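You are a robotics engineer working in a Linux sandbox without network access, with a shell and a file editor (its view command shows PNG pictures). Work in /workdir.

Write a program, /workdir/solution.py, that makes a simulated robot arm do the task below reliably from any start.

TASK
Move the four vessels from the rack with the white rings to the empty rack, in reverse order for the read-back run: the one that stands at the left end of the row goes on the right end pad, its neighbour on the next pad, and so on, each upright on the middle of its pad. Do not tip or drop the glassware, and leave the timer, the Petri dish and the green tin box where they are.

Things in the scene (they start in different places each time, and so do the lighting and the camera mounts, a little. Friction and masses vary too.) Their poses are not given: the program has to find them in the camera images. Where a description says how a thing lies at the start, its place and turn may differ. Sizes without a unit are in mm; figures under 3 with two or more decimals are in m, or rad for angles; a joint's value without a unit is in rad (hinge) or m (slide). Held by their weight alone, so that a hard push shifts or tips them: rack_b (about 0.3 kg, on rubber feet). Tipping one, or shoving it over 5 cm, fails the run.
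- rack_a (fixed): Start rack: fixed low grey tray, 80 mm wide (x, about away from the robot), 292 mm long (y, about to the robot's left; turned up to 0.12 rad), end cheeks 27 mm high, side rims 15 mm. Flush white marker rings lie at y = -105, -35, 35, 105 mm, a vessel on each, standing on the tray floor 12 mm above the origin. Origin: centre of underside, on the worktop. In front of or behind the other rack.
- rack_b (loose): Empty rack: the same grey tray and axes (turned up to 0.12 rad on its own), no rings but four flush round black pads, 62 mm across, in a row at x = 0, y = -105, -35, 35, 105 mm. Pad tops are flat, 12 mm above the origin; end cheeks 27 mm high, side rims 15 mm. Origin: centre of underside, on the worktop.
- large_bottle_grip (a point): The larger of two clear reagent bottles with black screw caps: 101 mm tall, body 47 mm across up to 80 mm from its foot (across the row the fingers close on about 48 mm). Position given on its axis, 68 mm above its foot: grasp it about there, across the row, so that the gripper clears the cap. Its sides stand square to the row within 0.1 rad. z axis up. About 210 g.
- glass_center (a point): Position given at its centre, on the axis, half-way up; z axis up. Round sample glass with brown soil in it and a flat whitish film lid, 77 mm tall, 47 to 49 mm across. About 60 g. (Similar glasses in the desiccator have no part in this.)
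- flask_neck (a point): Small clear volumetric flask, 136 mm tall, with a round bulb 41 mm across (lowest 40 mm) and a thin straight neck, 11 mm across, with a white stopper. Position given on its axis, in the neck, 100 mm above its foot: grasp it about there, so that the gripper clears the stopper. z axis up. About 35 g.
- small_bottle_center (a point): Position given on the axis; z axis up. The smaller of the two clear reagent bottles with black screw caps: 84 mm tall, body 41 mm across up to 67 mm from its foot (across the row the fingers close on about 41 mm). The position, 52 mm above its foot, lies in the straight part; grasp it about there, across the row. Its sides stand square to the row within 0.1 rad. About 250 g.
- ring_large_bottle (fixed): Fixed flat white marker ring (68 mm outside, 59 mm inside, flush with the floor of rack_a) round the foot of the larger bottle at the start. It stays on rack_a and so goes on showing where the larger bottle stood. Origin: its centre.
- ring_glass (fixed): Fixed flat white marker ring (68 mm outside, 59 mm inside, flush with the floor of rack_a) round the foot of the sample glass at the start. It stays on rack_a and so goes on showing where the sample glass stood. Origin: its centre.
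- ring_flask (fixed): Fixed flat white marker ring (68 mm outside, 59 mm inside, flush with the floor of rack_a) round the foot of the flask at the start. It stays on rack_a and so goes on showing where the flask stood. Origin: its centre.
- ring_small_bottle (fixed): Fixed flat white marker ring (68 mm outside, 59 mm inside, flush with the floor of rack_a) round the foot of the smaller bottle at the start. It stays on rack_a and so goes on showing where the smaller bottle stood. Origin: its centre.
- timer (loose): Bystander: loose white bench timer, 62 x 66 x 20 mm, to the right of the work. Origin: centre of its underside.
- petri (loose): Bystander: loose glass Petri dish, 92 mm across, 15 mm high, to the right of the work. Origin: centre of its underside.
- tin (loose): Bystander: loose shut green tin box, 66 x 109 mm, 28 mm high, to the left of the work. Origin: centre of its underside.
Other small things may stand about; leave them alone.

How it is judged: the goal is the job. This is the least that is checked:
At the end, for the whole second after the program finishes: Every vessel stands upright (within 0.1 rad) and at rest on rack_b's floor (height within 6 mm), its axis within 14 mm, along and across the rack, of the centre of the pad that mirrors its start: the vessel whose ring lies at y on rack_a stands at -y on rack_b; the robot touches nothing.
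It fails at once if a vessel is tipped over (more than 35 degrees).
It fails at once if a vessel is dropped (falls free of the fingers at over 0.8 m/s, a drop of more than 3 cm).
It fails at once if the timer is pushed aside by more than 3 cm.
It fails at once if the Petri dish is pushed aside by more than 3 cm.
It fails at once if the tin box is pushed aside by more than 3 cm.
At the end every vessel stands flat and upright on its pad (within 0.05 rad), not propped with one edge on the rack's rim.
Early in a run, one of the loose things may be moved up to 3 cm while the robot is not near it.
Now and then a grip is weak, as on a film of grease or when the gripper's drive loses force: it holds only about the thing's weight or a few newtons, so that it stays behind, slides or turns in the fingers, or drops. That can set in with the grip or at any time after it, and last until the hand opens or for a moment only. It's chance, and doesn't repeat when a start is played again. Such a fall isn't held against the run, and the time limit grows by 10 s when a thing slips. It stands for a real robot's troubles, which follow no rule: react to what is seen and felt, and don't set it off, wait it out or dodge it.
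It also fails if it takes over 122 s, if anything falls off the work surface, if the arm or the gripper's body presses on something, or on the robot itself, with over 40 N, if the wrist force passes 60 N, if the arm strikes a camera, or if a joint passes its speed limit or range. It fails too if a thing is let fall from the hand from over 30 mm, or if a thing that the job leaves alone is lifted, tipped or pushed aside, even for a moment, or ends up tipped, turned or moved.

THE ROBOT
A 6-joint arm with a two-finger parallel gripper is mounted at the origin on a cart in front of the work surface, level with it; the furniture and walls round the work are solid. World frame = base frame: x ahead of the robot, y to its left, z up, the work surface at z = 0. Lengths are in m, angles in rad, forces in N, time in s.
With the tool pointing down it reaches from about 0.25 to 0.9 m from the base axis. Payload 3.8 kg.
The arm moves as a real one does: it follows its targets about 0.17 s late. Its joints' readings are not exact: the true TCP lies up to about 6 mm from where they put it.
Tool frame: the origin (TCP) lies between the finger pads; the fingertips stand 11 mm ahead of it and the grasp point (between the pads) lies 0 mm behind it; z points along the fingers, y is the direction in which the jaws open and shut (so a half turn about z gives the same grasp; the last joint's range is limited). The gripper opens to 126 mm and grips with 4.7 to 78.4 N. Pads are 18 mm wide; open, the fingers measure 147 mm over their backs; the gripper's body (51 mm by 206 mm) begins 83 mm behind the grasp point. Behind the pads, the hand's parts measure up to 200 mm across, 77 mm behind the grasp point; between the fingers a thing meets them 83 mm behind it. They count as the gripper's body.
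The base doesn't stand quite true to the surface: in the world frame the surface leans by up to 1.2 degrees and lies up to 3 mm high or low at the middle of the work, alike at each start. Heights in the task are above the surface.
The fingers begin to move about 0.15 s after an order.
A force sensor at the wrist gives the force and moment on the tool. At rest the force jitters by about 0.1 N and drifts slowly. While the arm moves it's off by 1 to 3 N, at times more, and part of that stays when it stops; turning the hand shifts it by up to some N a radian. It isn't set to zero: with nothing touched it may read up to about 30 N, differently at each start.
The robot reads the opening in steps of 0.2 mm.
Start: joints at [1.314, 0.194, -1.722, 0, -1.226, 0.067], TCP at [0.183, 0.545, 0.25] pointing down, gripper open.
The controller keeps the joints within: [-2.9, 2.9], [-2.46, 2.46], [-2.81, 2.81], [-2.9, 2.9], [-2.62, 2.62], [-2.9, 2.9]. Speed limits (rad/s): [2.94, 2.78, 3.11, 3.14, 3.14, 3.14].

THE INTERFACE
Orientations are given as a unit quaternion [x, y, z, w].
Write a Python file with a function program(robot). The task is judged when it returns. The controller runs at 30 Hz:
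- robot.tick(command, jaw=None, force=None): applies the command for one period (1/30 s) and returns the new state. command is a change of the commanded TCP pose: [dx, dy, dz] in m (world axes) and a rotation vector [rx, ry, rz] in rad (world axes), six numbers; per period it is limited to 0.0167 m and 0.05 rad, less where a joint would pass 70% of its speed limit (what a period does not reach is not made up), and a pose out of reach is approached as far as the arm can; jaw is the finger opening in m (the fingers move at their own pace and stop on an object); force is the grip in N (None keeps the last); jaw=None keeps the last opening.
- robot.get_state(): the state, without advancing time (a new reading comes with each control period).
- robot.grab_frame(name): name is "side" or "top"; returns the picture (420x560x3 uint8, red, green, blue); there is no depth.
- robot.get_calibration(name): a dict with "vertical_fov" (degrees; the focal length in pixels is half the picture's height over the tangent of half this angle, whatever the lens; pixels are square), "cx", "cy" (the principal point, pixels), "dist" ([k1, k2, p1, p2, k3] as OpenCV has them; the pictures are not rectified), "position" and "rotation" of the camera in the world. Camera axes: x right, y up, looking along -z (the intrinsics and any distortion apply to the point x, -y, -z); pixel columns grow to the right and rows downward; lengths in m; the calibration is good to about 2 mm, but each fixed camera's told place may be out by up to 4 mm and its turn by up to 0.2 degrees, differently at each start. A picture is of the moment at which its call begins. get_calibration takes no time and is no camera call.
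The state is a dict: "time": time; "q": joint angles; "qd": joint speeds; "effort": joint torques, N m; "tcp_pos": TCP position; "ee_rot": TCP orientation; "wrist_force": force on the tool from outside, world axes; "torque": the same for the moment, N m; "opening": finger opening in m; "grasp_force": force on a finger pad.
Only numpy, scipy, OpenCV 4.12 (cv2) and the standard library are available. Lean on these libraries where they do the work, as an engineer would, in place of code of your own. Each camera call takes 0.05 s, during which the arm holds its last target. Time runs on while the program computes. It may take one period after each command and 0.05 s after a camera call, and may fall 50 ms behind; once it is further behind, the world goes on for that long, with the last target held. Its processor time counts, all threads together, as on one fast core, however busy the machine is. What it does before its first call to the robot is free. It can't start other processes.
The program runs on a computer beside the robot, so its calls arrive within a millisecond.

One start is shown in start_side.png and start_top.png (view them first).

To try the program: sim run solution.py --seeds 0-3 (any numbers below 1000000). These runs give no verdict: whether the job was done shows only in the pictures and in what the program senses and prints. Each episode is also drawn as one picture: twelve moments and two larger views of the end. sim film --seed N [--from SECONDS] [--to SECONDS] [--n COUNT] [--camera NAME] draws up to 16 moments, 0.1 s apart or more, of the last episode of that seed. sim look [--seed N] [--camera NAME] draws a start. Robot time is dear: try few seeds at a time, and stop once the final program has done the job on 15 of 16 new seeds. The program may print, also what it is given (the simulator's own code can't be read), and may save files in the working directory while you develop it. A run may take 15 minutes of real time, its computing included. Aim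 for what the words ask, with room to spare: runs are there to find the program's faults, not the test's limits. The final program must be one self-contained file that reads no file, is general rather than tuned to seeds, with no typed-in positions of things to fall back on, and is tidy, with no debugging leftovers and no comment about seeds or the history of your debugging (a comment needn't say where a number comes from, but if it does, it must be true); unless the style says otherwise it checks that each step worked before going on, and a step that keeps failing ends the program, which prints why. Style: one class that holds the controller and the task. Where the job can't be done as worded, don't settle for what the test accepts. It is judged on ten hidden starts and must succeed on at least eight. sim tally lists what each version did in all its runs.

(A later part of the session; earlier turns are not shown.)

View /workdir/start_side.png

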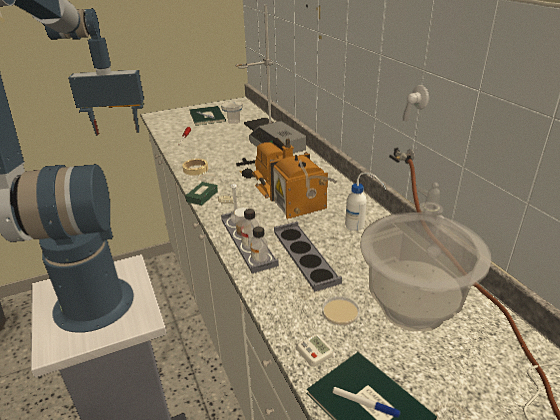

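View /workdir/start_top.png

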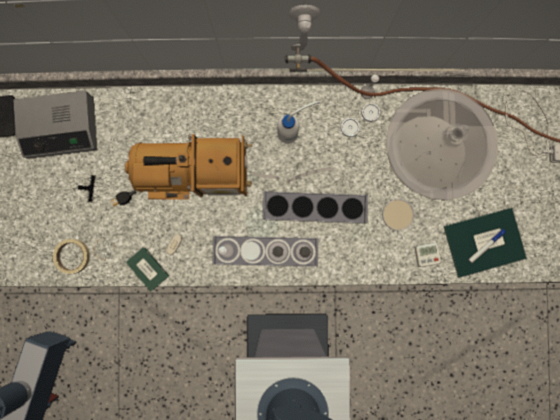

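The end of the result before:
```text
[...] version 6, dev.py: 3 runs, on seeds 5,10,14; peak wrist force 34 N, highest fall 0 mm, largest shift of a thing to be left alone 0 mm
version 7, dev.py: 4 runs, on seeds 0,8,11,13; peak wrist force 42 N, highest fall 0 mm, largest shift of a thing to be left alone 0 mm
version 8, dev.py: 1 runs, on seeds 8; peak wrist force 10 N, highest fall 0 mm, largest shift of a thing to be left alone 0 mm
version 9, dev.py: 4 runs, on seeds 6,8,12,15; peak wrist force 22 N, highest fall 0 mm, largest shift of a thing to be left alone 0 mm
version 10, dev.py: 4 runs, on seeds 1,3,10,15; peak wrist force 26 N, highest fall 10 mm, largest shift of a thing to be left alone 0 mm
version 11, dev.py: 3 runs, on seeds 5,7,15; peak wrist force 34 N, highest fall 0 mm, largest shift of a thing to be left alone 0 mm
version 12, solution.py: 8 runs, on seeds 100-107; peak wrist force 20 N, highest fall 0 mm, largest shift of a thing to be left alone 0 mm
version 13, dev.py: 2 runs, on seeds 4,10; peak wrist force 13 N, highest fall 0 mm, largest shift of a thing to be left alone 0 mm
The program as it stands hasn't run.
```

```bash
cd /workdir && sed -n 265,547p solution.py
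```

```bash
cd /workdir && cat t8.py; cat t11.py t12.py; cat spy.py h4.py; python3 t9.py
```

```text
            cam.position -= seen - centre - sight * ((seen - centre) @ sight)

    def search_rack(self, top, ringed):
        """Rough pose of the best row of four rings, or of four pads, ahead of the robot."""
        step = 0.0025
        points = self.grid(np.array([0.55, 0.0, self.FLOOR]), 0.36, step)
        plan = self.sample(top, points)
        radii = np.linalg.norm(self.grid(np.zeros(3), 0.04, step), axis=-1)

        def band(inner, outer):
            mask = (radii >= inner) & (radii <= outer)
            return mask / mask.sum()

        if ringed:
            lines = np.minimum(cv2.morphologyEx(plan, cv2.MORPH_TOPHAT, np.ones((5, 5))), 0.3)
            marks = cv2.filter2D(lines, -1, band(0.030, 0.0335) - (band(0.036, 0.040) + band(0.0245, 0.0275)) / 2)
        else:
            marks = cv2.filter2D(plan, -1, band(0.033, 0.038) - band(0, 0.029))
        found = []
        for yaw in np.linspace(-0.18, 0.18, 13):
            shifts = -self.SLOTS[:, None] * self.axes(yaw)[1] / step
            four = [cv2.warpAffine(marks, np.array([[1, 0, dy], [0, 1, dx]]), marks.shape) for dx, dy, _ in shifts]
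            total = np.mean(four, 0) + np.min(four, 0)
            found.append((total.max(), *points.reshape(-1, 3)[total.argmax(), :2], yaw))
        return np.array(max(found)[1:])

    def fit_racks(self, top, side):
        """Refine both racks; the pads, seen by both cameras, also give the worktop's height."""
        fit, pads = self.maximise(lambda p: self.pad_score([top, side], self.slots(p) + p[3] * self.UP).mean(),
                                  np.r_[self.rack_b, 0.0], [0.002, 0.002, 0.015, 0.004])
        self.rack_b, self.level = fit[:3], self.level + fit[3]
        self.rack_a, rings = self.maximise(lambda p: self.ring_score(top, self.slots(p)).mean(),
                                           self.rack_a, [0.002, 0.002, 0.015])
        if pads < 0.3 or rings < 0.15:
            raise RuntimeError(f"the racks cannot be made out (pads {pads:.2f}, rings {rings:.2f})")

    def identify(self, top, side):
        """Which vessel stands on which ring."""
        rings = self.slots(self.rack_a)
        vessels = [SimpleNamespace(name=name, tries=0, alarms=[], **kind) for name, kind in self.KINDS.items()]
        scores = np.zeros((4, 4))    # the flask, the hardest to see, takes the ring that is left
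        for row, vessel in zip(scores, vessels):
            heads = rings + vessel.head_z * self.UP
            if vessel.bottle:
                row += [self.best_near(lambda p: self.cap_score(top, p), head, 0.008)[1] for head in heads]
                row += [self.best_near(lambda p: self.side_score(side, vessel, p), ring, 0.004)[1] for ring in rings]
            elif vessel.name == "glass":
                row += 3 * np.mean([self.around(top, heads, r).mean(-1) for r in (0.008, 0.014, 0.02)], 0)
        for vessel, row, ring in zip(vessels, scores, linear_sum_assignment(scores, maximize=True)[1]):
            if vessel.bottle and row[ring] < 0.5:
                raise RuntimeError(f"the {vessel.name} is not seen on any ring")
            vessel.ring = ring
        self.vessels = sorted(vessels, key=lambda vessel: vessel.ring)

    def measure_lean(self, top):
        """The worktop's normal, from how far the bottles' caps lie off the centres of their rings."""
        leans, weights = [], []
        for vessel, ring in zip(self.vessels, self.slots(self.rack_a)):
            if vessel.bottle:
                cap, quality = self.best_near(lambda p: self.cap_score(top, p), ring + vessel.head_z * self.UP, 0.006)
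                leans.append((cap - ring)[:2] / vessel.head_z)
                weights.append(quality ** 4)
        middle = self.slots(self.rack_b).mean(0) - self.FLOOR * self.UP
        self.normal[:2] = np.clip(np.average(leans, 0, weights), -0.021, 0.021)
        self.level = middle @ self.normal

    def find_scene(self, top, side):
        """Racks, vessels and the worktop's plane, from pictures of the untouched start."""
        self.first_top = top
        self.rack_a, self.rack_b = self.search_rack(top, True), self.search_rack(top, False)
        self.fit_racks(top, side)
        self.identify(top, side)
        self.measure_lean(top)
        self.fit_racks(top, side)
        for vessel, foot in zip(self.vessels, self.slots(self.rack_a)):
            vessel.foot, vessel.yaw, vessel.seen_in = foot, self.rack_a[2], top
            head = self.grid(foot + vessel.head_z * self.normal, vessel.head_radius / 2, 0.002)
            vessel.colour = np.percentile(self.sample(top, head, True), 30 if vessel.bottle else 70, (0, 1))
        named = {vessel.name: vessel for vessel in self.vessels}
        named["flask"].colour = named["glass"].colour    # the lid is as white as the stopper, and larger
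        self.say("from right to left: " + ", ".join(named))

    def map_apparatus(self, top):
        """Chart the room that the hand's body has beside bulky things, for each place and yaw.

        Large things that hide the worktop's speckles may overhang, and count as they appear at the
        body's height; large things of another colour rise straight from their feet. The wash
        bottle's spout rises from the middle of a blue cap, a little below the body.
        """
        points = self.grid(self.MAP_CENTRE, self.MAP_REACH, self.MAP_STEP)
        eye = self.cameras["top"].position
        behind = eye + (points - eye) * eye[2] / (eye[2] - self.MAP_CENTRE[2])    # the worktop seen past each point
        speckles = cv2.blur(cv2.medianBlur(np.abs(top.grey - cv2.medianBlur(top.grey, 5)), 5), (3, 3))
        smoothed = SimpleNamespace(name="top", grey=speckles, colour=cv2.medianBlur(top.colour, 5))
        from_racks = np.min([self.box_distance(self.in_rack_frame(rack, behind), self.RACK_HALF)
                             for rack in (self.rack_a, self.rack_b)], 0)
        bare = points[(from_racks > 0.015) & (from_racks < 0.06)]
        worktop = np.median(self.sample(smoothed, bare, True), 0)

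        def tint(height):
            return self.sample(smoothed, self.above_worktop(points, height), True) - worktop

        def large(mask):
            mask = cv2.morphologyEx(np.uint8(mask), cv2.MORPH_CLOSE, np.ones((3, 3)))
            mask = np.uint8(binary_fill_holes(mask & (from_racks > 0.005)))
            mask[points[..., 0] < min(self.rack_a[0], self.rack_b[0])] = 0
            disc, square = (cv2.getStructuringElement(kind, (25, 25)) for kind in (cv2.MORPH_ELLIPSE, cv2.MORPH_RECT))
            return cv2.morphologyEx(mask, cv2.MORPH_OPEN, disc) | cv2.morphologyEx(mask, cv2.MORPH_OPEN, square)

        plain = large(self.sample(smoothed, points) < 0.45 * np.median(self.sample(smoothed, bare)))
        tinted = large(np.linalg.norm([tint(0.0), tint(0.15)], axis=-1).min(0) > 0.4)
        spout = cv2.erode(np.uint8(tint(0.14) @ [-1, 0, 1] > 0.5), np.ones((3, 3)))
        # The filters above shave off edges and thin fittings, which the dilations give back.
        bulky = (cv2.dilate(plain, np.ones((5, 5))) | cv2.dilate(tinted, np.ones((9, 9))) | spout) > 0
        distance = np.float32(distance_transform_edt(~bulky) - distance_transform_edt(bulky)) * self.MAP_STEP
        cells = self.grid(np.zeros(3), 0.112, self.MAP_STEP)
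        bodies = [self.box_distance(cells @ self.axes(yaw).T, self.BODY_HALF) < 0.002 for yaw in self.MAP_YAWS]
        self.room = np.array([cv2.erode(distance, np.uint8(body)) for body in bodies])

    def follow_rack(self, views, least_shift):
        """Update the pose of the loose rack; True if a pad has moved by more than least_shift."""
        def score(pose):
            return self.pad_score(views, self.slots(pose)).mean()

        shifts = self.grid(np.zeros(3), 0.036, 0.004).reshape(-1, 3)
        scores = self.pad_score(views, self.slots(self.rack_b) + shifts[:, None]).mean(-1)
        pose, quality = self.maximise(score, self.rack_b + shifts[scores.argmax()], [0.002, 0.002, 0.03])
        shift = np.linalg.norm(self.slots(pose) - self.slots(self.rack_b), axis=1).max()
        if quality < score(self.rack_b) + 0.06 or shift < least_shift:
            return False
        self.say(f"the rack with the pads has moved {1000 * shift:.0f} mm")
        self.rack_b = pose
        return True

    def locate(self, top, side, vessel):
        """The vessel's place, the nearer to where it was left the likelier, and how sure that is."""
        def score(feet):
            taken = np.any([np.linalg.norm(other.foot - feet, axis=-1) < vessel.radius + other.radius - 0.004
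                            for other in self.others(vessel)], 0)
            return (self.top_score(top, vessel, feet) + 0.3 * self.side_score(side, vessel, feet) - taken
                    - 5 * np.linalg.norm(feet - vessel.foot, axis=-1))

        return self.best_near(score, vessel.foot, 0.04)

    def survey(self):
        """Draw the arm out of the way, and find again whatever has been handled or has moved."""
        self.move(np.r_[self.target[:2], self.TRAVEL_Z], speed=0.25)
        self.move(np.r_[self.PARK_X, self.target[1:]], 0.0, speed=0.45)
        self.settle()
        top, side = self.view("top"), self.view("side")
        self.follow_rack([top], 0.003)
        for vessel in self.vessels:
            if vessel.seen_in is not None:
                patch = self.grid(vessel.foot + vessel.head_z * self.normal, vessel.head_radius, 0.002)
                if np.abs(self.sample(top, patch) - self.sample(vessel.seen_in, patch)).mean() < 0.04:
                    continue
            foot, quality = self.locate(top, side, vessel)
            on_pad = self.offset(vessel) < self.TOLERANCE    # elsewhere the flask is faint, and a grip will test it
            if quality < (0.5 if on_pad else 0.2 if vessel.name == "flask" else 0.35):
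                raise RuntimeError(f"the {vessel.name} is not seen standing where it was left")
            vessel.foot, vessel.seen_in = foot, top

    # ------------------------------------------------------------------ motion

    def tick(self, position=None, yaw=None, **jaws):
        """One control period towards a position, the tool pointing down, the jaws along yaw."""
        shift = np.zeros(3) if position is None else position - self.target
        shift *= min(1.0, 0.016 / max(np.linalg.norm(shift), 1e-9))
        if yaw is not None:
            self.yaw += np.clip(yaw - self.yaw, -0.045, 0.045)
        rot = Rotation.from_euler("xz", [np.pi, self.yaw + np.pi / 2])
        turn = (rot * self.target_rot.inv()).as_rotvec()
        self.target, self.target_rot = self.target + shift, rot
        self.state = self.robot.tick(np.r_[shift, turn], **jaws)

    def wait(self, seconds, **jaws):
        """Hold still; returns the mean wrist force."""
        forces = []
        for _ in range(round(seconds / self.PERIOD)):
            self.tick(**jaws)
            forces.append(self.state["wrist_force"])
        return np.mean(forces, 0)

    def settle(self):
        """Let the arm come to rest, and reckon later moves from where it really is."""
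        self.wait(0.5)
        self.target = np.array(self.state["tcp_pos"], float)

    def move(self, goal, yaw=None, speed=0.3, unloaded=None, **jaws):
        """A smooth straight move. Given the unloaded wrist force, it stops at a bump and returns False."""
        start, start_yaw = self.target, self.yaw
        turn = 0.0 if yaw is None else yaw - start_yaw
        length = np.linalg.norm(goal - start)
        seconds = max(1.5 * length / speed, 1.5 * abs(turn), 0.4)
        for u in np.linspace(0, 1, int(seconds / self.PERIOD) + 1)[1:]:
            u = u * u * (3 - 2 * u)
            self.tick(start + u * (goal - start), start_yaw + u * turn, **jaws)
            if unloaded is not None and self.bumped(unloaded):
                self.tick(self.state["tcp_pos"] - 0.003 * (goal - start) / max(length, 0.003))
                return False
        return True

    def bumped(self, unloaded, turn=0.0):
        """Whether the wrist feels a contact; turning the hand shifts its reading."""
        return np.linalg.norm(self.state["wrist_force"] - unloaded) > self.BUMP_FORCE + 4 * abs(turn)

    def ease_jaws(self, opening):
        """Move the fingers slowly, so that they do not knock what stands between them."""
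        start = self.state["opening"]
        for jaw in np.linspace(start, opening, int(abs(opening - start) / 0.002) + 2):
            self.tick(jaw=jaw)

    # ------------------------------------------------------------------ planning

    def others(self, vessel):
        return [other for other in self.vessels if other is not vessel]

    @staticmethod
    def reach(vessel, angles):
        """How far the vessel extends from its axis, at angles to the normal of one of its sides."""
        return vessel.radius * np.where(vessel.bottle, np.abs(np.cos(angles)) + np.abs(np.sin(angles)), 1)

    @staticmethod
    def out_of_square(angles):
        return (angles + np.pi / 4) % (np.pi / 2) - np.pi / 4

    def open_width(self, vessel, skew):
        """An opening that clears the vessel when the jaws are skew to its sides."""
        return np.maximum(vessel.width * self.reach(vessel, skew) / vessel.radius + 0.024, 0.045)

    def crowding(self, points, yaws):
        """By how much the hand's body lacks its margin from the apparatus."""
        cells = (points - self.MAP_CENTRE + self.MAP_REACH) / self.MAP_STEP
        layers = np.interp(yaws, self.MAP_YAWS, np.arange(len(self.MAP_YAWS)))
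        index = np.broadcast_arrays(layers, cells[..., 0], cells[..., 1])
        return np.maximum(self.BODY_MARGIN - map_coordinates(self.room, index, order=1, mode="nearest"), 0)

    def standing_yaw(self, vessel, point, square):
        """The hand's yaw for gripping or letting go at a point.

        It needs room for the body and the open fingers. A bottle should besides be met, and set
        down, square: at the yaw given, or a quarter turn from it.
        """
        yaws = np.minimum(self.out_of_square(square) + self.TURNS, self.MAX_YAW)
        skews = self.out_of_square(yaws - square)
        cost = 3 * self.crowding(point, yaws) + 0.008 * np.abs(yaws) + vessel.bottle * 0.035 * np.abs(skews)
        for other in self.others(vessel):
            gap = self.gap(vessel, other, point, yaws, skews, self.open_width(vessel, skews))
            cost += 6 * np.maximum(0.006 - gap, 0)
        return yaws[cost.argmin()]

    def gap(self, vessel, other, points, yaws, skews, openings):
        """Room between another vessel and this one with the fingers beside it, by separating axes."""
        yaws, skews, openings = (np.asarray(values)[..., None] for values in (yaws, skews, openings))
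        angles = np.arange(12) * np.pi / 12
        fingers = (openings / 2 + self.FINGER_THICKNESS) * np.abs(np.cos(angles)) + self.PAD_HALF_WIDTH * np.sin(angles)
        own = np.maximum(fingers, self.reach(vessel, angles + skews))
        offsets, headings = other.foot - points, yaws + angles
        apart = np.abs(offsets[..., :1] * np.cos(headings) + offsets[..., 1:2] * np.sin(headings))
        return (apart - own - self.reach(other, headings - other.yaw)).max(-1)

    def box_gap(self, vessel, offsets, half, yaws):
        """Room between the vessel, turned by yaws, and a rectangle that lies about square to the rows."""
        if vessel.bottle:
            return self.box_distance(offsets, half + self.reach(vessel, yaws)[..., None])
        return np.maximum(self.box_distance(offsets, half) - vessel.radius, 0)

    def cheek_gap(self, vessel, points, yaws):
        return np.min([self.box_gap(vessel, np.abs(self.in_rack_frame(rack, points)) - [0, self.RACK_HALF[1] - 0.003],
                                    np.array([self.RACK_HALF[0], 0.003]), yaws - rack[2])
                       for rack in (self.rack_a, self.rack_b)], 0)

    def footing(self, vessel, points, yaws):
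        """Two masks: where the vessel, turned by yaws, would stand flat in a tray, and where on the worktop."""
        in_tray, off_racks, sides = False, True, 1
        for rack in (self.rack_a, self.rack_b):
            offsets = self.in_rack_frame(rack, points)
            play = np.maximum(self.RACK_HALF - self.reach(vessel, yaws - rack[2])[..., None] - 0.007, 0.002)
            in_tray = in_tray | (np.abs(offsets) < play).all(-1)
            off_racks = off_racks & (self.box_gap(vessel, offsets, self.RACK_HALF, yaws - rack[2]) > 0.004)
            sides = sides * offsets[..., 0]
        return in_tray, off_racks & (sides < 0)    # only between the racks
```

```text
from off import *
import io,contextlib
def scene(s):
    d=pickle.load(open(f'data/s{s}.pkl','rb'));r=NS(get_state=lambda:d['st'],get_calibration=lambda n:d['cal'][n],grab_frame=lambda n:d['img'][n][0]);t=RackTransfer(r)
    top,side=t.view('top'),t.view('side')
    with contextlib.redirect_stdout(io.StringIO()):t.find_scene(top,side)
    return t,top,side
def bare(t,v):
    g=v.grey;sp=np.abs(g-cv2.medianBlur(g,5));sp=cv2.blur(cv2.medianBlur(sp,5),(3,3))
    tint=cv2.medianBlur(v.colour,5)
    mid=(t.slots(t.rack_a).mean(0)+t.slots(t.rack_b).mean(0))/2
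    ref=t.above_worktop(t.grid(mid,.2,.01),0);off=np.min([t.box_distance(t.in_rack_frame(r,ref),t.RACK_HALF) for r in (t.rack_a,t.rack_b)],0)
    ref=ref[(off>.015)&(off<.06)][None]
    m=NS(name=v.name,grey=sp,colour=tint)
    s0=np.median(t.sample(m,ref));c0=np.median(t.sample(m,ref,True)[0],0)
    return sp/s0,np.linalg.norm(tint-c0,axis=-1)
if __name__=='__main__':
  rows=[]
  for s in (0,6,8,10,13):
    t,top,side=scene(s);P=t.grid(np.array([.62,-.05,.17]),.4,.0025)[::-1,::-1].copy();r=[]
    for v in(top,side):
        a,b=bare(t,v);f=lambda x:np.repeat(t.sample(NS(name=v.name,grey=x.astype(np.float32)),P)[...,None],3,2)
        r+=[np.exp(t.sample(v,P,True)),f(a)*200,255-f(b)*400]
    rows.append(np.hstack(r))
  save('o.png',np.vstack(rows))
from t8 import *
res={}
for f in sorted(glob.glob('data/r_*')+glob.glob('data/g_*')):
    d,t,view=opened(f);k0=4 if 'g_' in f else 0
    with contextlib.redirect_stdout(io.StringIO()):t.find_scene(view(k0),view(k0+1))
    t.rack_b=d['b']
    k=[k for k,(n,st,_) in enumerate(d['frames']) if n=='top' and st['tcp_pos'][0]<.29 and k>1][-1];top=view(k)
    for v in t.vessels:
        if v.dark:
            v.foot=t.pad(v);p,q=t.best_near(lambda p:t.top_score(top,v,p),v.foot,.014);o=''
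            for z in (.02,.04,.06):
                b,qb=t.best_near(lambda p:t.contrast(top,p+z*t.normal,v.radius-.004,v.radius+.003,.4),v.foot,.014);o+=' z%.2f %s %.2f'%(z,((b-p)[:2]*1000).round(),qb)
            print(f[5:-4],v.name[:5],(v.foot-t.cameras['top'].position)[:2],((p-v.foot)[:2]*1000).round(),'%.2f'%q,o)
from t8 import *
for f in sorted(glob.glob('data/r_*')):
    d,t,view=opened(f);top,side=view(0),view(1)
    with contextlib.redirect_stdout(io.StringIO()):t.find_scene(top,side)
    def scan(top,side,r):
        p=t.maximise(lambda p:t.pad_score([top],t.slots(p)).mean(),r,[.002,.002,.02])[0]
        z=np.arange(-.012,.0121,.0005);s=t.pad_score([side],t.slots(p)+z[:,None,None]*t.UP);return z[s.argmax(0)]*1000,z[s.mean(1).argmax()]*1000
    k=[k for k,(n,st,_) in enumerate(d['frames']) if n=='top' and st['tcp_pos'][0]<.29 and k>1][0]
    print(f,t.normal[:2]*1000,t.rack_b,scan(top,side,t.rack_b),scan(view(k),view(k+1),d['b']))

import pickle
class Spy:
    def __init__(s,r): s.r=r;s.log=[];s.frames=[];s.marks=[]
    def tick(s,c,**k):
        st=s.r.tick(c,**k);s.log.append(st);return st
    def grab_frame(s,n):
        st=s.r.get_state();f=s.r.grab_frame(n);s.frames.append((n,st,f));return f
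    def __getattr__(s,k): return getattr(s.r,k)
def dump(spy,t,cal,tag='r'):
    name='data/%s_%d.pkl'%(tag,int(cal['top']['position'][0]*1e7))
    fr=[(n,st,f[100:340,150:420].copy()) for n,st,f in spy.frames][:320]
    pickle.dump(dict(log=spy.log,frames=fr,marks=spy.marks,cal=cal,cams={k:vars(v) for k,v in t.cameras.items()},a=t.rack_a,b=t.rack_b,vessels=[{k:x for k,x in vars(v).items() if k!='seen_in'} for v in t.vessels]),open(name,'wb'));print(name)
def program(robot):
    spy=Spy(robot);t=RackTransfer(spy)
    cal={n:robot.get_calibration(n) for n in('side','top')}
    low=t.lower
    def lower(spot):
        k=len(spy.log);low(spot);F=np.array([s['wrist_force'][2] for s in spy.log[k:]])
        t.say('  touch %.1f mm, peak %.1f N, on %s'%((t.state['tcp_pos'][2]-t.hold.grasp-spot[2])*1000,F.max()-F[0],'tray' if spot@t.normal-t.level>.006 else 'bench'))
    t.lower=lower
    sv=t.survey
    def survey():
        hand=[(v,v.foot.copy()) for v in t.vessels if v.seen_in is None];sv()
        for v,f in hand:t.say('  %s found at %s'%(v.name,((v.foot-f)[:2]*1000).round(1)))
    t.survey=survey
    if 'inject' in globals(): inject(t,spy)
    try: t.run()
    except RuntimeError as e: t.say('STOPPED %s'%e)
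    finally: dump(spy,t,cal)
  0  | f -0.00> 0.00 sk 0.00 h 24 g25 r28 | g -0.00> 0.00 sk 0.00 h 24 g25 r42 | s -0.00> 0.00 sk 0.00 h 24 g21 r15 | l -0.00> 0.00 sk 0.00 h 24 g15 r 8 0.26 0.25
  1  | g -0.10>-0.00 sk 0.00 h 36 g19 r35 | l  0.00>-0.00 sk 0.00 h 36 g21 r39 | s  0.00>-0.00 sk 0.00 h 36 g17 r26 | f -0.10>-0.00 sk 0.00 h 24 g28 r26 0.20 0.17
  2  | f  0.10> 0.10 sk 0.00 h 24 g20 r60 | l  0.00>-0.00 sk 0.00 h 24 g18 r81 | s  0.00>-0.00 sk 0.00 h 24 g19 r78 | g  0.00> 0.10 sk 0.00 h 36 g22 r13 0.20 0.21
  3  | l -0.00>-0.00 sk 0.00 h 24 g15 r32 | s -0.00>-0.00 sk 0.00 h 24 g21 r99 | g -0.00> 0.10 sk 0.00 h 24 g22 r96 | f -0.00> 0.10 sk 0.00 h 24 g24 r42 0.19 0.20
  4  | f -0.10> 0.10 sk 0.00 h 24 g22 r39 | l  0.00>-0.00 sk 0.00 h 24 g20 r87 | s  0.00>-0.00 sk 0.00 h 24 g18 r76 | g -0.10> 0.10 sk 0.00 h 24 g10 r 8 0.19 0.21
  5  | f  0.29> 0.10 sk 0.00 h 24 g28 r13 | s -0.00> 0.00 sk 0.00 h 24 g19 r24 | g  0.10> 0.10 sk 0.00 h 24 g18 r94 | l -0.00> 0.00 sk 0.00 h 24 g21 r79 0.18 0.18
  6  | l -0.00> 0.10 sk 0.10 h 24 g21 r18 | g -0.00>-0.29 sk-0.00 h 24 g19 r25 | s -0.00> 0.00 sk 0.00 h 24 g23 r66 | f -0.00> 0.00 sk 0.00 h 24 g27 r29 0.19 0.21
  7  | g  0.10>-0.10 sk-0.00 h 36 g21 r18 | s -0.00> 0.00 sk 0.00 h 36 g21 r30 | l -0.00> 0.00 sk 0.00 h 24 g 8 r65 | f  0.10>-0.10 sk-0.00 h 24 g22 r74 0.18 0.17
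  8  | l -0.00> 0.00 sk 0.00 h 24 g15 r97 | g -0.10> 0.00 sk 0.00 h 24 g19 r99 | f -0.10> 0.00 sk 0.00 h 36 g25 r61 | s -0.00> 0.29 sk 0.29 h 36 g23 r24 0.13 0.14
  9  | l -0.00>-0.00 sk 0.00 h 36 g18 r22 | f -0.10>-0.10 sk-0.00 h 24 g20 r98 | s -0.00>-0.00 sk 0.00 h 24 g24 r51 | g -0.10>-0.10 sk-0.00 h 24 g16 r52 0.13 0.13
 10  | s  0.00>-0.00 sk 0.00 h 24 g24 r22 | g  0.10>-0.20 sk-0.00 h 24 g19 r20 | l  0.00>-0.00 sk 0.00 h 24 g22 r62 | f  0.10>-0.10 sk-0.00 h 24 g23 r51 0.15 0.12
 11  | s  0.00>-0.00 sk 0.00 h 24 g17 r56 | l  0.00>-0.00 sk 0.00 h 24 g21 r82 | f  0.10> 0.10 sk 0.00 h 24 g20 r57 | g -0.20> 0.29 sk 0.00 h 36 g25 r11 0.13 0.13
 12  | l  0.00> 0.00 sk 0.00 h 36 g19 r 8 | g  0.10> 0.10 sk 0.00 h 24 g19 r 9 | f  0.00> 0.10 sk 0.00 h 24 g25 r21 | s  0.20> 0.20 sk 0.00 h 24 g26 r20 0.13 0.12
 13  | l  0.00>-1.57 sk 0.00 h 24 g20 r 5 | g  0.10>-0.39 sk-0.00 h 24 g11 r 4 | f -0.10> 0.10 sk 0.00 h 24 g21 r21 | s  0.20> 0.20 sk 0.00 h 24 g26 r22 0.14 0.11
 14  | l  0.00> 0.00 sk 0.00 h 24 g16 r 1 | f -0.10>-0.10 sk-0.00 h 24 g22 r62 | g -0.10>-0.10 sk-0.00 h 24 g22 r79 | s  0.00> 0.00 sk 0.00 h 24 g20 r25 0.13 0.11
 15  | f  0.10> 0.10 sk 0.00 h 24 g19 r21 | l -0.00>-0.20 sk-0.20 h 24 g24 r12 | s -0.00>-0.00 sk 0.00 h 24 g21 r 9 | g  0.10>-0.00 sk 0.00 h 24 g23 r10 0.13 0.14
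102  | s  0.00> 0.00 sk 0.00 h 24 g17 r40 | g  0.10> 0.00 sk 0.00 h 24 g17 r44 | l -0.39>-0.39 sk 0.00 h 36 g17 r 8 | f -1.18> 0.00 sk 0.00 h 36 g25 r12 0.14 0.15
104  | g  0.10> 0.20 sk 0.00 h 24 g17 r21 | l -0.00>-0.10 sk-0.10 h 24 g21 r25 | f -0.20>-0.00 sk 0.00 h 24 g23 r13 | s -1.57>-0.00 sk 0.00 h 24 g24 r37 0.13 0.14
107  | f -0.10> 0.29 sk 0.00 h 24 g21 r27 | s  0.00> 0.00 sk 0.00 h 24 g24 r29 | g -0.29>-0.10 sk-0.00 h 24 g17 r16 | l -1.57> 0.00 sk 0.00 h 24 g16 r 7 0.13 0.15
```

View /workdir/o.png

```bash
cd /workdir && cat off.py; cat > t13.py <<'E'
from t8 import *
ims=[]
for s in [*range(16),102,104,107]:
    t,top,side=scene(s);row=[]
    for v in t.vessels:
        if v.bottle:
            P=v.foot+np.arange(.14,-.01,-.001)[:,None,None]*t.UP+np.arange(-.04,.04,.001)[:,None]*t.sideways(v.foot)
            row.append((v.name,np.exp(t.sample(side,P,True))))
    row.sort(key=lambda r:r[0]);ims.append(np.hstack([r[1] for r in row]+[np.zeros((150,6,3))]))
ims.append(ims[0]*0)
im=np.vstack([np.hstack(ims[k:k+5]) for k in range(0,20,5)])
save('o2.png',cv2.resize(im,None,fx=2,fy=2))
E
python3 t13.py
```

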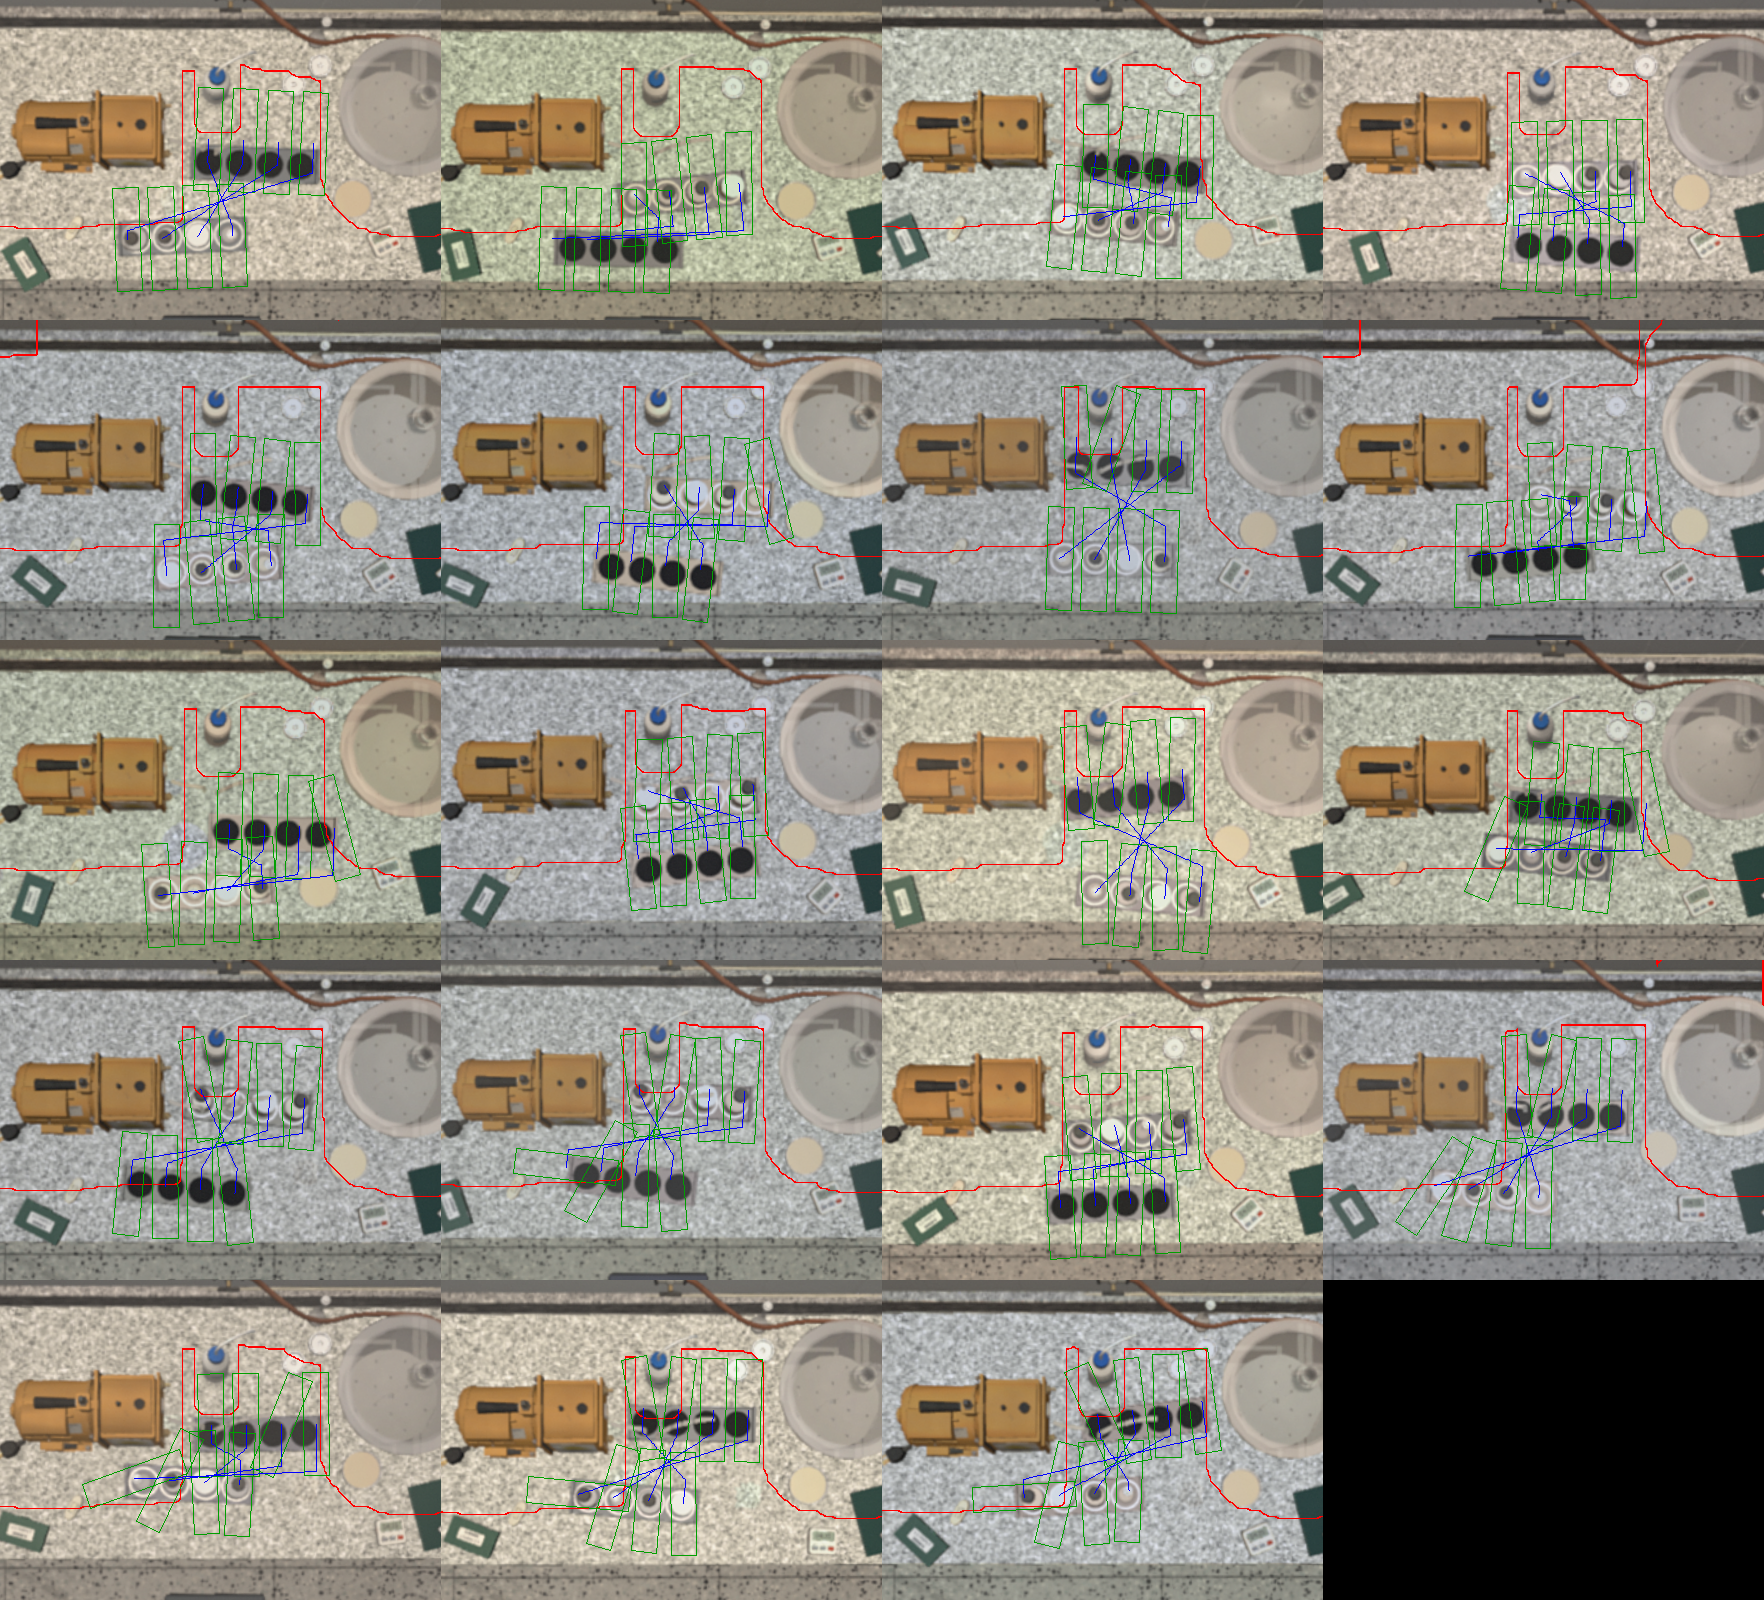

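```text
from lib import *;import glob,time
from types import SimpleNamespace as NS
from solution import RackTransfer
class Fake:
    def __init__(s,d):s.d=d
    def get_state(s):return s.d['log'][0]
    def get_calibration(s,n):return s.d['cal'][n]
    def grab_frame(s,n):
        f=np.full((420,560,3),150,np.uint8);assert s.d['frames'][s.k][0]==n;f[100:340,150:420]=s.d['frames'][s.k][2];return f
def opened(f):
    d=pickle.load(open(f,'rb'));r=Fake(d);t=RackTransfer(r);t.cameras={k:NS(**v) for k,v in d['cams'].items()}
    t.rack_a,t.rack_b=d['a'],d['b']
    def view(k):
        r.k=k;return t.view(d['frames'][k][0])
    return d,t,view
np.set_printoptions(precision=2,suppress=True,linewidth=200)
Traceback (most recent call last):
  File "/workdir/t13.py", line 9, in <module>
    row.sort(key=lambda r:r[0]);ims.append(np.hstack([r[1] for r in row]+[np.zeros((150,6,3))]))
                                           ~~~~~~~~~^^^^^^^^^^^^^^^^^^^^^^^^^^^^^^^^^^^^^^^^^^^
ValueError: all the input array dimensions except for the concatenation axis must match exactly, but along dimension 0, the array at index 0 has size 151 and the array at index 2 has size 150
```

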